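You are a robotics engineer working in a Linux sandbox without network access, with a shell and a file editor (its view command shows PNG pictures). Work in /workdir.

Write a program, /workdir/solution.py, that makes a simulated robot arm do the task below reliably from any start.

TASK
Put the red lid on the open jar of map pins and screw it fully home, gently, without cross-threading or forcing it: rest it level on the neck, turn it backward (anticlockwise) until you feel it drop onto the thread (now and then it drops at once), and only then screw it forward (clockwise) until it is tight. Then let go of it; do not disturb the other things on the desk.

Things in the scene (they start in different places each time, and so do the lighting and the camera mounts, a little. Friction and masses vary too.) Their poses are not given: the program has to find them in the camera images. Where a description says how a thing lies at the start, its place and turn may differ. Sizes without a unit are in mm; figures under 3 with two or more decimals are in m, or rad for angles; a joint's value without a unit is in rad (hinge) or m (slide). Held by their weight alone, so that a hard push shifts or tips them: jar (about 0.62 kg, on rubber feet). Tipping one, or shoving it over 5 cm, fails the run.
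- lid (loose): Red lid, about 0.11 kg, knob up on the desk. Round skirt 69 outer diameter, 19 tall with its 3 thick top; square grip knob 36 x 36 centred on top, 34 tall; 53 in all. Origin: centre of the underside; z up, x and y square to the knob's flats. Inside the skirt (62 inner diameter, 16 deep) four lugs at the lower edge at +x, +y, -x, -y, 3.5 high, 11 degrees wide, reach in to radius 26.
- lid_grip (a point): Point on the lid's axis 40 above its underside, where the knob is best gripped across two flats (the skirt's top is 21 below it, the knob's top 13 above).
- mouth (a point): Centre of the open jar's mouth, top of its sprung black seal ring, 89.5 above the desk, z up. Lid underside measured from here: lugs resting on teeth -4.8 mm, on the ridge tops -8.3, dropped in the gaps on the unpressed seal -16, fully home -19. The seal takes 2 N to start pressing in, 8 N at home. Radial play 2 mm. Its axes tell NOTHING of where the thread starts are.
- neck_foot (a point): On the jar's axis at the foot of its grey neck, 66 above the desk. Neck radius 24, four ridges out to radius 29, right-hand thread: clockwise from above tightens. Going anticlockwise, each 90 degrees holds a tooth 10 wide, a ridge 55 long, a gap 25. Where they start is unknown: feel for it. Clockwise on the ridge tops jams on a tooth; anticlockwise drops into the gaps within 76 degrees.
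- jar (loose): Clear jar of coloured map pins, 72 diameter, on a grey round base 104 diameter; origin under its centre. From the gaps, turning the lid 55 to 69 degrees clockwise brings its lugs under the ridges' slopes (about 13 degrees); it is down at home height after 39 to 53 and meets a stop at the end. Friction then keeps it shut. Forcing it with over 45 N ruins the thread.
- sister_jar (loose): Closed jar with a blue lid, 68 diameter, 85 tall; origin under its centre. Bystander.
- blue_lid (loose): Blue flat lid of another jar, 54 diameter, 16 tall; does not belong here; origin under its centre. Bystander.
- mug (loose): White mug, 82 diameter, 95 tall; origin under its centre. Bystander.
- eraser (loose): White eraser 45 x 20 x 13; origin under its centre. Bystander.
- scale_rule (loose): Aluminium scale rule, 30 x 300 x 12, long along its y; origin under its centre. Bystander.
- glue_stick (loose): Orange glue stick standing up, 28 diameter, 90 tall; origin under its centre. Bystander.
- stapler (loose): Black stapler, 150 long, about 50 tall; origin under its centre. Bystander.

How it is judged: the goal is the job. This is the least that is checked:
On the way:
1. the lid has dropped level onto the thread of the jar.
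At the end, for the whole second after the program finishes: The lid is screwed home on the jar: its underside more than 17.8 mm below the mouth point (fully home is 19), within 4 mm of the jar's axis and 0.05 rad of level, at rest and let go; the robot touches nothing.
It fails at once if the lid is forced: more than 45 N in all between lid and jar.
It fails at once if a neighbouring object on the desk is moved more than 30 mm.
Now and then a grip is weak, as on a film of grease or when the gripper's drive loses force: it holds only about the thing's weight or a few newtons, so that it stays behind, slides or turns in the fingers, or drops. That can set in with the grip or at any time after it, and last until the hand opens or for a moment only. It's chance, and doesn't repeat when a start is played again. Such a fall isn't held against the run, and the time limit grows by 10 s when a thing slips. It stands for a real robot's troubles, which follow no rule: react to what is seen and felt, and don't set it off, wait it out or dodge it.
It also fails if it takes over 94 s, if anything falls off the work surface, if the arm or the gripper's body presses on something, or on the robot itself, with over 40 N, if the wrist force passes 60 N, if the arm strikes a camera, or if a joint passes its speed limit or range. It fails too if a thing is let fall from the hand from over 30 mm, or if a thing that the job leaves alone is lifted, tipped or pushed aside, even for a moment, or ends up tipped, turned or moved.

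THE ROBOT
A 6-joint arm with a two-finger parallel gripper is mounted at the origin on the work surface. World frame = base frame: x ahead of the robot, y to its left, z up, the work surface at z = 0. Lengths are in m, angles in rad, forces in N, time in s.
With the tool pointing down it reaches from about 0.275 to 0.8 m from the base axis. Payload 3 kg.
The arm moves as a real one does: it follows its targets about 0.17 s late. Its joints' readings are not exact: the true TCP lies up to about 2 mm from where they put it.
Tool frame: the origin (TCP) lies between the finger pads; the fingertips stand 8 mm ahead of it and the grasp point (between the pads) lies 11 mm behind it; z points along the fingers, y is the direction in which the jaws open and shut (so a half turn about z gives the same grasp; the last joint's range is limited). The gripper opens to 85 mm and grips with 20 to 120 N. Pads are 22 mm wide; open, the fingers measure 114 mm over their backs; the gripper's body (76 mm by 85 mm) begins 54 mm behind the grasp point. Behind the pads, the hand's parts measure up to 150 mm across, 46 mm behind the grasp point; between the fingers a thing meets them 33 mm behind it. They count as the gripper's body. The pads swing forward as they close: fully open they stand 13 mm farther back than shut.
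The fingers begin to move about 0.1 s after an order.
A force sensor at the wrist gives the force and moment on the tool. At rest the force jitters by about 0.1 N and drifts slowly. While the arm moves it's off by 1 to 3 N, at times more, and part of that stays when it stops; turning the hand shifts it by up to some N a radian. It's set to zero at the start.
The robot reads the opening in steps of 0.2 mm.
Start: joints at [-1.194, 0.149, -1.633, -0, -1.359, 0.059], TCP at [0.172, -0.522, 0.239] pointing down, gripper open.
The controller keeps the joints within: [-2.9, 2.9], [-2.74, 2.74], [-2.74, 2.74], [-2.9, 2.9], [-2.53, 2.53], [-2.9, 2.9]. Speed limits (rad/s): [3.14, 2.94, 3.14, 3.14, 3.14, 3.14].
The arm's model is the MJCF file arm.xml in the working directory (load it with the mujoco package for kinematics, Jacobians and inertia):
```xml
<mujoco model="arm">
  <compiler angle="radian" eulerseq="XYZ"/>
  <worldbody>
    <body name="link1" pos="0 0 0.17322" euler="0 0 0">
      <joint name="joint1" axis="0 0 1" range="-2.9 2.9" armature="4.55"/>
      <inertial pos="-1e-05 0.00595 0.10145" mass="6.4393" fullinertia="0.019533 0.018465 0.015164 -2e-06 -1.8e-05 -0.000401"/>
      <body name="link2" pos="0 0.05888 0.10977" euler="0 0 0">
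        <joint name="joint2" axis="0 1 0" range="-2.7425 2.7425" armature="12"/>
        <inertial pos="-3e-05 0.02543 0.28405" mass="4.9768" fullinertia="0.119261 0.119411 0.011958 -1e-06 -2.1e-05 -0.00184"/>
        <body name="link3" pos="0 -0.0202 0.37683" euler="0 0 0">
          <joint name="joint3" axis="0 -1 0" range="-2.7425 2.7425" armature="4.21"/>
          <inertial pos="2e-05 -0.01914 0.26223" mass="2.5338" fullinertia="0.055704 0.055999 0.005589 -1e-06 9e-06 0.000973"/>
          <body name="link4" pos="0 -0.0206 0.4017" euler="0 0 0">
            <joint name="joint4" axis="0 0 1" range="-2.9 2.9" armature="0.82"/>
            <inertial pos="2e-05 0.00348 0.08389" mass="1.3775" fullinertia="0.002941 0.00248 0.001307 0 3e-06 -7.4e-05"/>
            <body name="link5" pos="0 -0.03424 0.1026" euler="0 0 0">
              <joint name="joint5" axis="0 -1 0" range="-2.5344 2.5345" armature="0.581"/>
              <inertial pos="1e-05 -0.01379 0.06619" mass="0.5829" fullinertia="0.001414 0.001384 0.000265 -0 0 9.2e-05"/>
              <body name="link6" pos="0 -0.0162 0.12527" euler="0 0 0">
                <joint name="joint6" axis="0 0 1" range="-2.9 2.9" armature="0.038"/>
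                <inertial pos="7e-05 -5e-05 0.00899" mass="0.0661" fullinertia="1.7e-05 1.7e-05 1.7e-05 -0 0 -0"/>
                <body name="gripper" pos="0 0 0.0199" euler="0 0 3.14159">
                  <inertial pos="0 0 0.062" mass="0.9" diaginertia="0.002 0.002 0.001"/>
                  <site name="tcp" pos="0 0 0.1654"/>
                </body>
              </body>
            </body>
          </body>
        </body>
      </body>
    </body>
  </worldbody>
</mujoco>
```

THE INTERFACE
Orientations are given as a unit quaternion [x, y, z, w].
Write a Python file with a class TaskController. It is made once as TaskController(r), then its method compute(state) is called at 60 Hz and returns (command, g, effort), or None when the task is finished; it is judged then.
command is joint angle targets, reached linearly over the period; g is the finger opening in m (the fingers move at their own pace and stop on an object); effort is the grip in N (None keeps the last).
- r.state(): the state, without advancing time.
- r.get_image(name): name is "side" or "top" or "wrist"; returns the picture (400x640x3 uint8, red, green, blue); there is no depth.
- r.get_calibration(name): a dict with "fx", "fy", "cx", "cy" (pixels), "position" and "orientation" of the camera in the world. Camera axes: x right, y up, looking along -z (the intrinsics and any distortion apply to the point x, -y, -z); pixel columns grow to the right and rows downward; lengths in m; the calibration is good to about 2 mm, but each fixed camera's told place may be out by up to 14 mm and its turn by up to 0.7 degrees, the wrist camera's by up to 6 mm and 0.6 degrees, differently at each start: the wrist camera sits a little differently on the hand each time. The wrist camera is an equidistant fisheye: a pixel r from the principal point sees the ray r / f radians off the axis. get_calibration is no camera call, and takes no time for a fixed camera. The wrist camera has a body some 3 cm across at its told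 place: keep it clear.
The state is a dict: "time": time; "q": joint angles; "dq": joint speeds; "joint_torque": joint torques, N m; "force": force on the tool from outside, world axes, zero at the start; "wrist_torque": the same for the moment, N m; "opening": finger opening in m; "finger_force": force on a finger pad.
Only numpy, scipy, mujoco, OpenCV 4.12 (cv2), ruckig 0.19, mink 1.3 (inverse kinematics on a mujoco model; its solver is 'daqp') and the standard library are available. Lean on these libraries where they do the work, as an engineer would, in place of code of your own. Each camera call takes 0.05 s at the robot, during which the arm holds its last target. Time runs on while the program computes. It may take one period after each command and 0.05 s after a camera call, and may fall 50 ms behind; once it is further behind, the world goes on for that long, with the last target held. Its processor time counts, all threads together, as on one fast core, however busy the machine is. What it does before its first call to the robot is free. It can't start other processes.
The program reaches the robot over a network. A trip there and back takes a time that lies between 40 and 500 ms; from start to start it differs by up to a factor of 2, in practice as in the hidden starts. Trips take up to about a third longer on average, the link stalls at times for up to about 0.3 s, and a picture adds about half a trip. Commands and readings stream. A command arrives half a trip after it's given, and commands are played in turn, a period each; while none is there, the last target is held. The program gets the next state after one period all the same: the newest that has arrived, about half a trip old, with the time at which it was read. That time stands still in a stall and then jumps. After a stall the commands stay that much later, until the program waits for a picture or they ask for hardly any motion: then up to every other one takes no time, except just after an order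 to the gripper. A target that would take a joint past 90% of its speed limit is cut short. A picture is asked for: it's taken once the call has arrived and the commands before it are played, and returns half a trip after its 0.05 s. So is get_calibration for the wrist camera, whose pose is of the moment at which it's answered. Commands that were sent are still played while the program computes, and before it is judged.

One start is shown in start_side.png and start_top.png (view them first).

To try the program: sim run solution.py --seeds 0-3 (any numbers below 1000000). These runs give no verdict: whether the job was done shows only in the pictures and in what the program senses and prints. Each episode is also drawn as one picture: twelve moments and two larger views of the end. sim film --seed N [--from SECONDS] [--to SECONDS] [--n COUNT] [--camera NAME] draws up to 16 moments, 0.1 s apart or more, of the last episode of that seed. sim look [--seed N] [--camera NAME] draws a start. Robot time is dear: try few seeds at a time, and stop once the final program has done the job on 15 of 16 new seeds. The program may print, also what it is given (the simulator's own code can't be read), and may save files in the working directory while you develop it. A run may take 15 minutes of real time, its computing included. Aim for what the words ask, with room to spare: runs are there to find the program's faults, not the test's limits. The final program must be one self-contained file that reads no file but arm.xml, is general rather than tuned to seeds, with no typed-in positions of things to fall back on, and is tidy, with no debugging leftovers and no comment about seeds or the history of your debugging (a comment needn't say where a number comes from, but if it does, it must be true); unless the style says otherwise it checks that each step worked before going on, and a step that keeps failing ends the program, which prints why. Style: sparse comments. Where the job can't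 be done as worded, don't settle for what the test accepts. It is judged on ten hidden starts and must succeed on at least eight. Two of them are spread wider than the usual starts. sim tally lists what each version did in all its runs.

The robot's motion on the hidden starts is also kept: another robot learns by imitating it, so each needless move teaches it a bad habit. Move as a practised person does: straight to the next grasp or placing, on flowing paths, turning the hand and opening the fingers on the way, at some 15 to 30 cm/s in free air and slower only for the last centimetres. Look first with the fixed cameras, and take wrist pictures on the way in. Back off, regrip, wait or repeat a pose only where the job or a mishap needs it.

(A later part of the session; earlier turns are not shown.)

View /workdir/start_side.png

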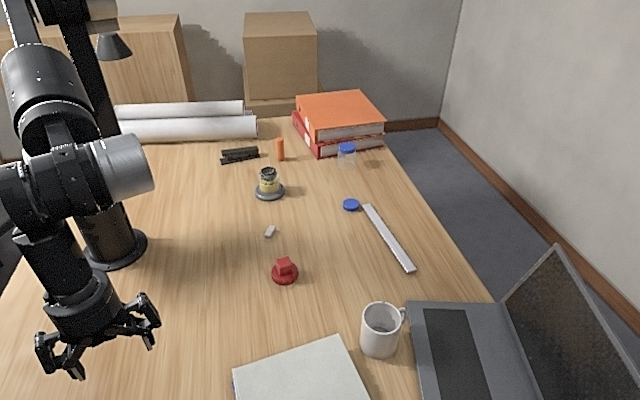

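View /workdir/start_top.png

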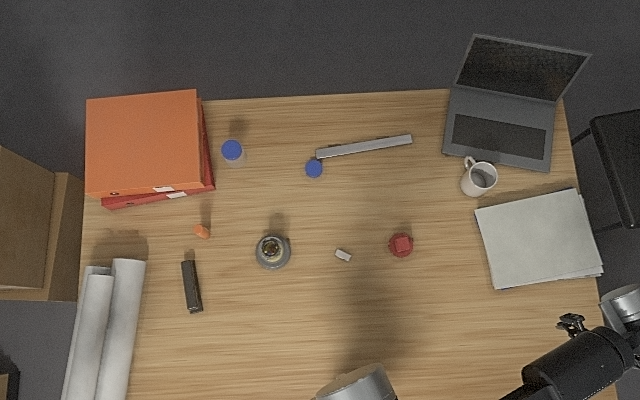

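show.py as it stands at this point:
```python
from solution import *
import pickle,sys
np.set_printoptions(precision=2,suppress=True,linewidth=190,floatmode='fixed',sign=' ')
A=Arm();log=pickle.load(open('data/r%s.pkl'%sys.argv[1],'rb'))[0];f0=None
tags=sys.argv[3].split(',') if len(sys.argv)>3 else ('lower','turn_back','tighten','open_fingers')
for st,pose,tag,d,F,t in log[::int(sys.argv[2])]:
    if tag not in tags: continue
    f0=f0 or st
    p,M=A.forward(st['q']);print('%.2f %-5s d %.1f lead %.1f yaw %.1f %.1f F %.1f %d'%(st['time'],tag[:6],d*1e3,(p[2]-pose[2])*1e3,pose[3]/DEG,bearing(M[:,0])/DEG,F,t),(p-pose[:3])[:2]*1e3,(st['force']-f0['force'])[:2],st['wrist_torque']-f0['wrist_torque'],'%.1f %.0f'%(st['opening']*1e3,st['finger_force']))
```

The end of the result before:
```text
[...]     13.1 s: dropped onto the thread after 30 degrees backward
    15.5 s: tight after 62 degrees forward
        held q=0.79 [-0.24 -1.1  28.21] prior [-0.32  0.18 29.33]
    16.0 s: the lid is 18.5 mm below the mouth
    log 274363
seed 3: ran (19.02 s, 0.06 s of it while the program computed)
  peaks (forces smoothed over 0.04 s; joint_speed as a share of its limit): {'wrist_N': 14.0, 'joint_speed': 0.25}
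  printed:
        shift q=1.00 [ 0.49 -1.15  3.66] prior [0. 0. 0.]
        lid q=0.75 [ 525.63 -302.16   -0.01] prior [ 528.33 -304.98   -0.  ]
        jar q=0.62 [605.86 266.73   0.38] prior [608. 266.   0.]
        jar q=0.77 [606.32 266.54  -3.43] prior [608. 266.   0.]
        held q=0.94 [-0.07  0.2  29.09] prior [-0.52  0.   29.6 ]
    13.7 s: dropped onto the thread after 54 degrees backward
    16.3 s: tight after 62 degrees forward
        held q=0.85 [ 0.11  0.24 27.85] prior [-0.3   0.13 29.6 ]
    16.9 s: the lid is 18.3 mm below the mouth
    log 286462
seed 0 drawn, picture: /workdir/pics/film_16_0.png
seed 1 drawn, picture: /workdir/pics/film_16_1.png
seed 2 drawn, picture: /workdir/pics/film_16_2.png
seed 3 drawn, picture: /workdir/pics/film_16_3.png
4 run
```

```bash
cd /workdir; python show.py 274363 6 look_at_lid,grasp,carry,line_up,lower,turn_back,tighten,let_go,open_fingers| cut -c1-140
```

View /workdir/pics/film_16_2.png

```text
3.81 look_a d 0.0 lead 2.4 yaw -49.0 -49.2 F 0.3 0 [-5.22 -7.31] [ 0.00  0.00] [ 0.00  0.00  0.00] 85.0 0
3.90 look_a d 0.0 lead 1.0 yaw -49.0 -49.1 F 0.2 0 [-2.46 -2.81] [ 0.26 -0.73] [-0.02  0.01 -0.00] 85.0 0
4.16 grasp d 0.0 lead 0.4 yaw -49.0 -49.0 F 0.3 0 [-0.46 -0.49] [ 0.02 -1.31] [-0.03  0.02  0.01] 85.0 0
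4.25 grasp d 0.0 lead 3.1 yaw -49.1 -49.0 F 0.3 0 [ 0.84 -0.03] [ 0.16 -1.21] [-0.04  0.02 -0.00] 85.0 0
4.35 grasp d 0.0 lead 11.2 yaw -49.4 -49.0 F 0.3 0 [ 4.04  0.99] [ 0.29 -1.19] [-0.06  0.02  0.02] 76.2 0
4.45 grasp d 0.0 lead 24.0 yaw -49.8 -49.1 F 0.4 0 [ 8.86  2.50] [ 0.25 -0.65] [-0.05  0.05  0.01] 62.9 0
4.56 grasp d 0.0 lead 35.2 yaw -50.0 -49.3 F 1.4 0 [ 12.05   3.55] [ 1.11 -0.56] [-0.03 -0.01  0.01] 62.1 0
4.66 grasp d 0.0 lead 38.3 yaw -50.0 -49.6 F 1.0 0 [ 7.35  2.21] [ 0.06 -1.00] [-0.04  0.02  0.01] 62.1 0
4.73 grasp d 0.0 lead 41.6 yaw -50.0 -49.8 F 0.9 0 [ 3.59  1.10] [ 0.58 -1.23] [-0.05  0.04  0.00] 62.1 0
4.73 grasp d 0.0 lead 53.0 yaw -50.0 -49.8 F 0.9 0 [ 3.59  1.10] [ 0.58 -1.23] [-0.05  0.04  0.00] 62.1 0
4.96 grasp d 0.0 lead 27.6 yaw -50.0 -50.0 F -1.1 0 [-0.05 -0.00] [-0.31 -1.24] [-0.03  0.02  0.01] 62.1 0
5.05 grasp d 0.0 lead 23.8 yaw -50.0 -50.0 F -0.2 0 [-0.22 -0.05] [-0.38 -1.09] [-0.04  0.02 -0.01] 62.1 0
5.15 grasp d 0.0 lead 16.3 yaw -50.0 -50.0 F 0.3 0 [ 1.00  0.33] [ 0.04 -1.45] [-0.04 -0.00  0.00] 62.1 0
5.25 grasp d 0.0 lead 6.9 yaw -50.0 -50.0 F -0.4 0 [ 0.28  0.11] [ 0.38 -0.87] [-0.04  0.01 -0.00] 62.1 0
5.34 grasp d 0.0 lead 1.7 yaw -50.0 -50.0 F 1.2 0 [-0.49 -0.13] [-0.11 -1.11] [-0.03  0.01 -0.00] 62.1 0
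5.45 grasp d 0.0 lead 0.2 yaw -50.0 -50.0 F 1.7 0 [-0.26 -0.07] [-0.07 -0.96] [-0.04  0.02 -0.01] 62.1 0
5.55 grasp d 0.0 lead 0.2 yaw -50.0 -50.0 F 1.8 0 [ 0.04  0.03] [-0.20 -1.03] [-0.04  0.02  0.00] 51.4 0
5.65 grasp d 0.0 lead 0.2 yaw -50.0 -50.0 F 3.1 0 [ 0.16  0.06] [ 0.61 -0.06] [ 0.19 -0.34  0.03] 36.3 3
5.76 carry d 89.5 lead 0.3 yaw -50.0 -50.0 F 16.6 0 [ 0.34  0.13] [-1.25 -0.45] [ 0.09  0.21  0.01] 35.7 41
5.86 carry d 89.5 lead -1.3 yaw -50.0 -50.0 F 16.5 0 [ 0.34  0.12] [-1.33 -0.57] [ 0.09  0.22  0.00] 35.7 41
5.95 carry d 89.5 lead -8.0 yaw -50.0 -50.0 F 16.6 0 [ 0.34  0.12] [-1.37 -0.44] [ 0.11  0.23  0.00] 35.7 41
6.05 carry d 89.5 lead -21.7 yaw -50.0 -50.0 F 16.6 0 [ 0.34  0.12] [-1.42 -0.48] [ 0.11  0.23  0.01] 35.7 41
6.15 carry d 89.1 lead -41.9 yaw -50.0 -50.0 F 2.3 0 [-0.12 -0.03] [ 0.60 -0.72] [-0.03 -0.03 -0.01] 35.7 40
6.25 carry d 82.3 lead -61.3 yaw -50.0 -50.0 F -0.6 0 [-3.82 -1.18] [ 0.34 -1.64] [-0.02 -0.01 -0.00] 35.7 40
6.35 carry d 65.8 lead -72.6 yaw -50.0 -50.0 F -0.5 0 [-5.41  0.79] [-0.34 -0.19] [-0.03  0.02  0.00] 35.7 40
6.44 carry d 44.7 lead -73.9 yaw -50.0 -50.0 F -0.2 0 [-3.86 16.92] [ 0.49 -0.80] [-0.02 -0.01  0.02] 35.7 40
6.56 carry d 14.1 lead -52.8 yaw -50.0 -50.0 F -0.0 0 [-2.77 43.16] [ 0.99 -0.75] [ 0.01 -0.01  0.01] 35.7 40
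6.65 carry d -8.6 lead -31.1 yaw -50.0 -49.5 F 0.6 0 [-2.15 65.43] [-0.14 -0.05] [ 0.10  0.00 -0.01] 35.7 40
6.75 carry d -25.6 lead -14.0 yaw -50.0 -49.4 F 0.6 0 [-1.19 74.55] [ 0.64  0.11] [ 0.01  0.05 -0.00] 35.7 40
6.86 carry d -36.1 lead -3.6 yaw -50.0 -49.4 F 1.6 0 [  2.37  70.75] [ 0.90 -0.43] [-0.01 -0.03 -0.01] 35.7 40
6.95 carry d -38.8 lead -0.9 yaw -50.0 -49.5 F 1.5 0 [  3.44  62.08] [ 0.51 -0.96] [-0.06  0.01 -0.00] 35.7 40
7.05 carry d -38.9 lead -0.8 yaw -50.0 -49.6 F 0.4 0 [  2.78  45.92] [ 0.09 -1.05] [-0.09  0.02  0.02] 35.7 40
7.14 carry d -38.9 lead -0.8 yaw -50.0 -49.6 F 0.8 0 [  2.41  30.21] [ 1.41 -1.31] [-0.10  0.01 -0.01] 35.7 40
7.25 line_u d -39.0 lead -0.7 yaw -50.0 -49.7 F 0.6 0 [  1.85  15.08] [-0.25 -1.70] [-0.09  0.02  0.01] 35.7 40
7.35 line_u d -39.1 lead -0.5 yaw -50.0 -49.8 F 0.2 0 [ 1.05  6.66] [-0.31 -0.86] [-0.09  0.03 -0.01] 35.7 40
7.45 line_u d -39.4 lead -0.3 yaw -50.0 -49.9 F 0.4 0 [ 0.62  2.87] [ 0.15 -1.20] [-0.06  0.02 -0.01] 35.7 40
7.55 line_u d -39.6 lead -0.1 yaw -50.0 -49.9 F 0.4 0 [ 0.38  1.40] [-0.05 -1.16] [-0.04  0.01 -0.00] 35.7 40
7.79 lower d -39.7 lead 0.0 yaw -50.0 -50.0 F 0.2 0 [ 0.18  0.72] [-0.03 -0.86] [-0.04  0.00  0.00] 35.7 40
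7.91 lower d -39.7 lead 0.1 yaw -50.0 -50.0 F 0.2 0 [ 0.73  4.20] [-0.01 -0.96] [-0.03  0.01  0.00] 35.7 40
8.01 lower d -39.7 lead 0.5 yaw -50.0 -50.0 F 0.5 0 [  2.27  13.57] [ 0.26 -0.83] [-0.01  0.02  0.02] 35.7 40
8.11 lower d -39.6 lead 1.4 yaw -50.0 -49.9 F 1.1 0 [  4.06  24.89] [ 0.66 -0.42] [ 0.01  0.00 -0.00] 35.7 40
8.20 lower d -39.3 lead 2.8 yaw -50.0 -49.9 F 0.6 0 [  5.19  33.05] [ 0.44 -0.43] [ 0.00 -0.01 -0.00] 35.7 40
8.30 lower d -38.6 lead 4.9 yaw -50.0 -49.9 F 0.3 0 [  5.15  35.72] [ 0.11 -0.06] [-0.03  0.01 -0.00] 35.7 40
8.41 lower d -37.2 lead 7.9 yaw -50.0 -50.0 F 0.4 0 [  3.53  31.44] [ 0.48 -0.90] [-0.04  0.04  0.02] 35.7 40
8.50 lower d -35.6 lead 11.3 yaw -50.0 -50.0 F 0.4 0 [  2.86  22.81] [ 0.33 -1.82] [-0.04  0.01 -0.01] 35.7 40
8.61 lower d -33.7 lead 13.4 yaw -50.0 -50.1 F -0.3 0 [  1.89  10.05] [ 0.27 -1.70] [-0.08  0.02  0.01] 35.7 40
8.70 lower d -30.5 lead 14.7 yaw -50.0 -50.1 F 0.5 0 [ 1.24  3.29] [ 0.10 -1.57] [-0.07  0.01  0.01] 35.7 40
8.79 lower d -25.4 lead 14.0 yaw -50.0 -50.1 F 0.3 0 [ 0.57  0.63] [ 0.49 -1.74] [-0.06  0.03  0.00] 35.7 40
8.89 lower d -19.7 lead 11.7 yaw -50.0 -50.0 F 0.4 0 [ 0.16  0.09] [ 0.25 -1.08] [-0.05  0.03  0.00] 35.7 40
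9.01 lower d -13.8 lead 8.6 yaw -50.0 -50.0 F 0.5 0 [ 0.02  0.10] [-0.33 -1.01] [-0.02  0.01  0.00] 35.7 40
9.11 lower d -9.8 lead 6.6 yaw -50.0 -50.0 F 0.3 0 [-0.04  0.11] [-0.05 -0.94] [-0.04  0.01  0.01] 35.7 40
9.20 lower d -6.9 lead 5.3 yaw -50.0 -50.0 F -0.0 0 [-0.05  0.11] [ 0.13 -1.12] [-0.03 -0.00  0.00] 35.7 40
9.29 lower d -4.6 lead 4.3 yaw -50.0 -50.0 F 0.1 0 [-0.01  0.11] [ 0.28 -1.28] [-0.03  0.02  0.02] 35.7 40
9.40 lower d -2.6 lead 3.3 yaw -50.0 -50.0 F 0.5 0 [ 0.01  0.10] [-0.01 -0.92] [-0.03  0.02 -0.01] 35.7 40
9.50 lower d -1.1 lead 2.8 yaw -50.0 -50.0 F 0.3 0 [ 0.03  0.10] [ 0.03 -1.32] [-0.05  0.00  0.02] 35.7 40
9.61 lower d 0.1 lead 2.6 yaw -50.0 -50.0 F 0.4 0 [ 0.03  0.10] [-0.04 -1.17] [-0.03  0.01 -0.00] 35.7 40
9.62 lower d 0.2 lead 3.5 yaw -50.0 -50.0 F 0.4 0 [ 0.04  0.10] [-0.16 -1.15] [-0.04  0.02  0.01] 35.7 40
9.81 lower d 2.0 lead 2.5 yaw -50.0 -50.0 F 0.3 0 [ 0.03  0.10] [-0.06 -1.00] [-0.04  0.01 -0.01] 35.7 40
9.90 lower d 2.6 lead 3.0 yaw -50.0 -50.0 F 0.2 0 [ 0.00  0.10] [-0.01 -1.09] [-0.05  0.01 -0.00] 35.7 40
10.00 lower d 3.3 lead 3.3 yaw -50.0 -50.0 F 0.3 0 [ 0.07  0.09] [-0.04 -1.14] [-0.05  0.01  0.01] 35.7 40
10.10 lower d 4.3 lead 3.3 yaw -50.0 -50.0 F 0.2 0 [ 0.05  0.10] [ 0.25 -1.14] [-0.03  0.00  0.00] 35.7 40
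10.21 lower d 5.4 lead 3.2 yaw -50.0 -50.0 F 0.1 0 [ 0.02  0.10] [ 0.12 -1.21] [-0.03  0.02  0.02] 35.7 40
10.30 lower d 6.3 lead 3.2 yaw -50.0 -50.0 F -0.0 0 [ 0.01  0.10] [ 0.34 -1.27] [-0.03  0.02  0.00] 35.7 40
10.40 lower d 7.3 lead 3.2 yaw -50.0 -50.0 F 0.2 0 [ 0.01  0.10] [-0.04 -1.13] [-0.03  0.00  0.01] 35.7 40
10.49 turn_b d 8.0 lead 0.8 yaw -49.5 -50.0 F 9.2 1 [ 0.08  0.08] [-1.74 -0.65] [ 0.04  0.40  0.01] 35.7 41
10.61 turn_b d 8.1 lead 0.5 yaw -47.1 -50.0 F 18.1 1 [ 0.16  0.04] [-4.05 -0.33] [ 0.09  0.91  0.01] 35.7 42
10.69 turn_b d 8.2 lead 0.1 yaw -44.6 -50.0 F 24.7 1 [ 0.29  0.00] [-4.56 -0.09] [ 0.07  1.10  0.00] 35.7 42
10.81 turn_b d 8.2 lead -0.2 yaw -42.1 -49.1 F 23.3 1 [ 0.38 -0.03] [-0.26 -0.73] [-0.01  0.20 -0.13] 35.7 42
10.90 turn_b d 8.2 lead -0.6 yaw -39.6 -47.5 F 23.1 1 [ 0.39 -0.05] [ 0.28 -1.16] [-0.08  0.09 -0.11] 35.7 42
11.00 turn_b d 8.2 lead -0.9 yaw -37.1 -45.3 F 23.3 1 [ 0.39 -0.06] [ 0.17 -1.07] [-0.07  0.11 -0.10] 35.7 42
11.11 turn_b d 8.2 lead -1.3 yaw -34.6 -42.7 F 23.8 1 [ 0.39 -0.08] [-0.36 -0.52] [-0.08  0.10 -0.12] 35.7 42
11.21 turn_b d 8.2 lead -1.6 yaw -32.1 -40.2 F 23.9 1 [ 0.39 -0.10] [ 0.10 -0.87] [-0.08  0.11 -0.13] 35.7 42
11.31 turn_b d 8.2 lead -2.0 yaw -29.6 -37.7 F 23.1 1 [ 0.38 -0.11] [-0.15 -0.78] [-0.07  0.14 -0.11] 35.7 42
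11.40 turn_b d 8.2 lead -2.3 yaw -27.1 -35.4 F 20.7 1 [ 0.36 -0.12] [-0.13 -0.52] [-0.07  0.13 -0.11] 35.7 41
11.49 turn_b d 8.3 lead -2.6 yaw -24.6 -33.1 F 18.0 1 [ 0.33 -0.13] [-0.04 -0.68] [-0.07  0.13 -0.06] 35.7 41
11.60 turn_b d 8.3 lead -2.9 yaw -22.1 -30.4 F 11.6 1 [ 0.27 -0.12] [-0.02  0.22] [-0.00  0.14 -0.04] 35.7 41
11.71 turn_b d 8.4 lead -2.6 yaw -19.9 -27.7 F 0.2 0 [ 0.21 -0.11] [ 0.35 -0.50] [-0.05 -0.00  0.01] 35.7 40
11.81 turn_b d 8.4 lead -1.6 yaw -19.6 -25.2 F 0.8 0 [ 0.20 -0.12] [ 0.43 -0.43] [-0.05  0.02  0.01] 35.7 40
11.89 turn_b d 8.4 lead -0.6 yaw -19.6 -23.1 F 0.3 0 [ 0.20 -0.11] [-0.00 -0.41] [-0.05  0.01 -0.00] 35.7 40
12.00 turn_b d 8.4 lead 0.4 yaw -19.6 -21.0 F 0.7 0 [ 0.20 -0.12] [ 0.22 -0.35] [-0.04  0.02  0.00] 35.7 40
12.10 turn_b d 8.4 lead 1.4 yaw -19.6 -20.1 F 0.0 0 [ 0.20 -0.12] [ 0.15 -0.18] [-0.05  0.02 -0.00] 35.7 40
12.21 turn_b d 8.4 lead 2.4 yaw -19.6 -19.7 F -0.0 0 [ 0.20 -0.12] [ 0.20 -0.20] [-0.04 -0.00  0.00] 35.7 40
12.29 turn_b d 8.4 lead 3.4 yaw -19.6 -19.7 F 0.1 0 [ 0.20 -0.11] [ 0.13 -0.12] [-0.04  0.00  0.01] 35.7 40
12.40 turn_b d 8.4 lead 3.5 yaw -19.6 -19.6 F 0.1 0 [ 0.20 -0.12] [ 0.20 -0.17] [-0.05  0.02  0.00] 35.7 40
12.50 turn_b d 9.1 lead 3.5 yaw -19.6 -19.6 F 0.1 0 [-0.38 -0.04] [ 0.01 -0.48] [-0.03  0.03  0.01] 35.7 40
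12.61 turn_b d 10.6 lead 3.1 yaw -19.6 -19.6 F -0.1 0 [-0.13 -0.07] [-0.05 -0.49] [-0.05  0.00  0.01] 35.7 40
12.69 turn_b d 11.6 lead 3.0 yaw -19.6 -19.6 F 0.6 0 [-0.20 -0.07] [-0.15 -0.51] [-0.05  0.01  0.00] 35.7 40
12.80 turn_b d 12.9 lead 2.8 yaw -19.6 -19.6 F 0.3 0 [-0.13 -0.07] [-0.07 -0.01] [-0.06  0.00 -0.01] 35.7 40
12.91 turn_b d 14.0 lead 2.6 yaw -19.6 -19.6 F 0.4 0 [-0.10 -0.08] [-0.19 -0.22] [-0.04  0.02  0.00] 35.7 40
12.99 turn_b d 14.9 lead 2.7 yaw -19.6 -19.6 F 0.4 0 [-0.09 -0.08] [-0.03 -0.19] [-0.05  0.01 -0.01] 35.7 40
13.10 tighte d 15.9 lead 2.6 yaw -19.7 -19.6 F 2.8 1 [-0.05 -0.08] [-0.55  0.03] [-0.05  0.16 -0.01] 35.7 40
13.19 tighte d 16.7 lead 2.0 yaw -21.8 -19.6 F 4.3 1 [-0.03 -0.08] [-1.49 -0.16] [-0.06  0.29 -0.01] 35.7 40
13.31 tighte d 17.7 lead 1.1 yaw -26.2 -19.6 F 6.2 1 [-0.02 -0.05] [-2.02  0.50] [-0.04  0.41 -0.01] 35.7 40
13.40 tighte d 18.1 lead 0.8 yaw -30.7 -20.9 F 7.0 1 [ 0.28 -0.07] [-0.84 -0.52] [-0.13  0.22  0.04] 35.7 41
13.51 tighte d 18.2 lead 0.7 yaw -35.2 -24.3 F 7.5 1 [ 0.56 -0.08] [-0.20 -0.32] [-0.16  0.10  0.04] 35.7 41
13.60 tighte d 18.2 lead 0.7 yaw -39.7 -28.0 F 7.2 1 [ 0.66 -0.07] [-0.01 -0.93] [-0.16  0.07  0.06] 35.7 41
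13.70 tighte d 18.3 lead 0.7 yaw -44.2 -32.3 F 7.5 1 [ 0.70 -0.04] [ 0.00 -1.33] [-0.16  0.07  0.07] 35.7 41
13.79 tighte d 18.3 lead 0.7 yaw -48.7 -36.3 F 7.7 1 [ 0.72 -0.02] [ 0.27 -1.23] [-0.13  0.09  0.06] 35.7 41
13.90 tighte d 18.4 lead 0.7 yaw -53.2 -41.2 F 7.7 1 [ 0.74  0.01] [ 0.29 -0.74] [-0.09  0.09  0.08] 35.7 41
14.00 tighte d 18.4 lead 0.7 yaw -57.7 -45.7 F 7.7 1 [ 0.77  0.03] [-0.45 -1.45] [-0.10  0.10  0.07] 35.7 41
14.10 tighte d 18.4 lead 0.7 yaw -62.2 -50.2 F 7.9 1 [ 0.80  0.06] [ 0.53 -1.37] [-0.09  0.10  0.07] 35.7 41
14.19 tighte d 18.4 lead 0.8 yaw -66.6 -54.3 F 8.2 1 [ 0.84  0.08] [-0.27 -1.49] [-0.08  0.09  0.08] 35.7 41
14.31 tighte d 18.4 lead 0.8 yaw -70.0 -59.5 F 7.7 1 [ 0.88  0.09] [ 0.44 -0.83] [-0.07  0.10  0.08] 35.7 41
14.41 tighte d 18.5 lead 0.8 yaw -72.2 -63.9 F 7.9 1 [ 0.91  0.10] [ 0.20 -1.79] [-0.06  0.10  0.09] 35.7 41
14.51 tighte d 18.5 lead 0.8 yaw -73.3 -67.7 F 7.6 1 [ 0.93  0.10] [-0.14 -1.98] [-0.08  0.08  0.09] 35.7 41
14.61 tighte d 18.5 lead 0.8 yaw -74.5 -70.4 F 7.8 1 [ 0.95  0.11] [ 0.03 -1.54] [-0.07  0.09  0.09] 35.7 41
14.71 tighte d 18.5 lead 0.9 yaw -75.7 -72.2 F 7.5 1 [ 0.97  0.11] [ 0.02 -1.88] [-0.07  0.08  0.09] 35.7 41
14.79 tighte d 18.5 lead 0.9 yaw -76.9 -73.3 F 7.6 1 [ 0.99  0.11] [-0.70 -1.97] [-0.05  0.08  0.09] 35.7 41
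14.90 tighte d 18.5 lead 0.9 yaw -78.1 -74.7 F 7.9 1 [ 1.01  0.12] [-0.29 -1.95] [-0.04  0.10  0.10] 35.7 41
15.00 tighte d 18.6 lead 0.9 yaw -79.3 -75.9 F 8.1 1 [ 1.03  0.12] [-0.64 -1.74] [-0.05  0.08  0.10] 35.7 41
15.10 tighte d 18.6 lead 0.9 yaw -80.5 -77.2 F 8.2 1 [ 1.07  0.12] [-1.08 -1.46] [-0.04  0.09  0.08] 35.7 41
15.20 tighte d 18.6 lead 1.0 yaw -81.7 -78.4 F 8.1 1 [ 1.09  0.12] [-0.56 -1.80] [-0.04  0.08  0.09] 35.7 41
15.31 tighte d 18.6 lead 1.0 yaw -82.9 -79.7 F 8.1 1 [ 1.11  0.13] [-0.33 -1.89] [-0.06  0.09  0.10] 35.7 41
15.40 tighte d 18.6 lead 1.0 yaw -84.1 -80.8 F 8.5 1 [ 1.13  0.13] [-0.14 -2.17] [-0.04  0.10  0.09] 35.7 41
15.50 let_go d 18.6 lead 1.0 yaw -84.0 -81.9 F 9.2 1 [ 1.07  0.12] [-2.95 -2.09] [-0.10  0.59  0.19] 35.7 42
15.61 open_f d 18.7 lead 0.9 yaw -84.0 -83.2 F 9.1 1 [ 1.08  0.12] [-2.21 -2.50] [-0.13  0.44  0.23] 35.7 42
15.70 open_f d 18.7 lead 0.9 yaw -84.0 -83.6 F 8.9 1 [ 1.09  0.12] [-1.87 -2.66] [-0.12  0.41  0.24] 35.7 42
15.81 open_f d 19.0 lead 0.6 yaw -84.0 -83.8 F 1.6 1 [ 0.77  0.19] [-0.23 -1.78] [-0.05 -0.01  0.02] 42.7 0
16.06 let_go d 19.6 lead -0.2 yaw -84.0 -83.9 F 1.7 1 [-0.06  0.30] [-0.42 -1.66] [-0.04  0.00  0.01] 62.1 0
16.17 let_go d 19.8 lead -3.3 yaw -84.0 -83.9 F 1.6 1 [-0.12  0.30] [-0.45 -1.80] [-0.03  0.02  0.01] 62.1 0
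16.27 let_go d 20.1 lead -12.5 yaw -84.0 -83.9 F 1.5 1 [-0.22  0.31] [ 0.02 -2.03] [-0.02  0.01  0.00] 62.1 0
16.37 let_go d 20.1 lead -26.3 yaw -84.0 -83.9 F 1.5 1 [-0.22  0.32] [ 0.11 -2.04] [-0.02  0.00  0.01] 62.1 0
16.45 let_go d 19.2 lead -40.2 yaw -84.0 -83.9 F 0.5 1 [-2.76  0.64] [ 0.13 -1.96] [-0.04 -0.02  0.04] 62.1 0
16.55 let_go d 9.8 lead -42.9 yaw -84.0 -83.9 F 0.1 1 [-4.94  0.93] [-0.46 -2.41] [-0.03  0.03  0.02] 62.1 0
16.65 let_go d -7.3 lead -31.9 yaw -84.0 -83.9 F 1.1 1 [-2.13  0.48] [ 0.26 -2.21] [-0.03 -0.02  0.03] 62.1 0
16.77 let_go d -25.7 lead -14.7 yaw -84.0 -84.0 F 1.7 1 [-0.16 -0.27] [-0.78 -2.48] [-0.03  0.00  0.02] 62.1 0
```

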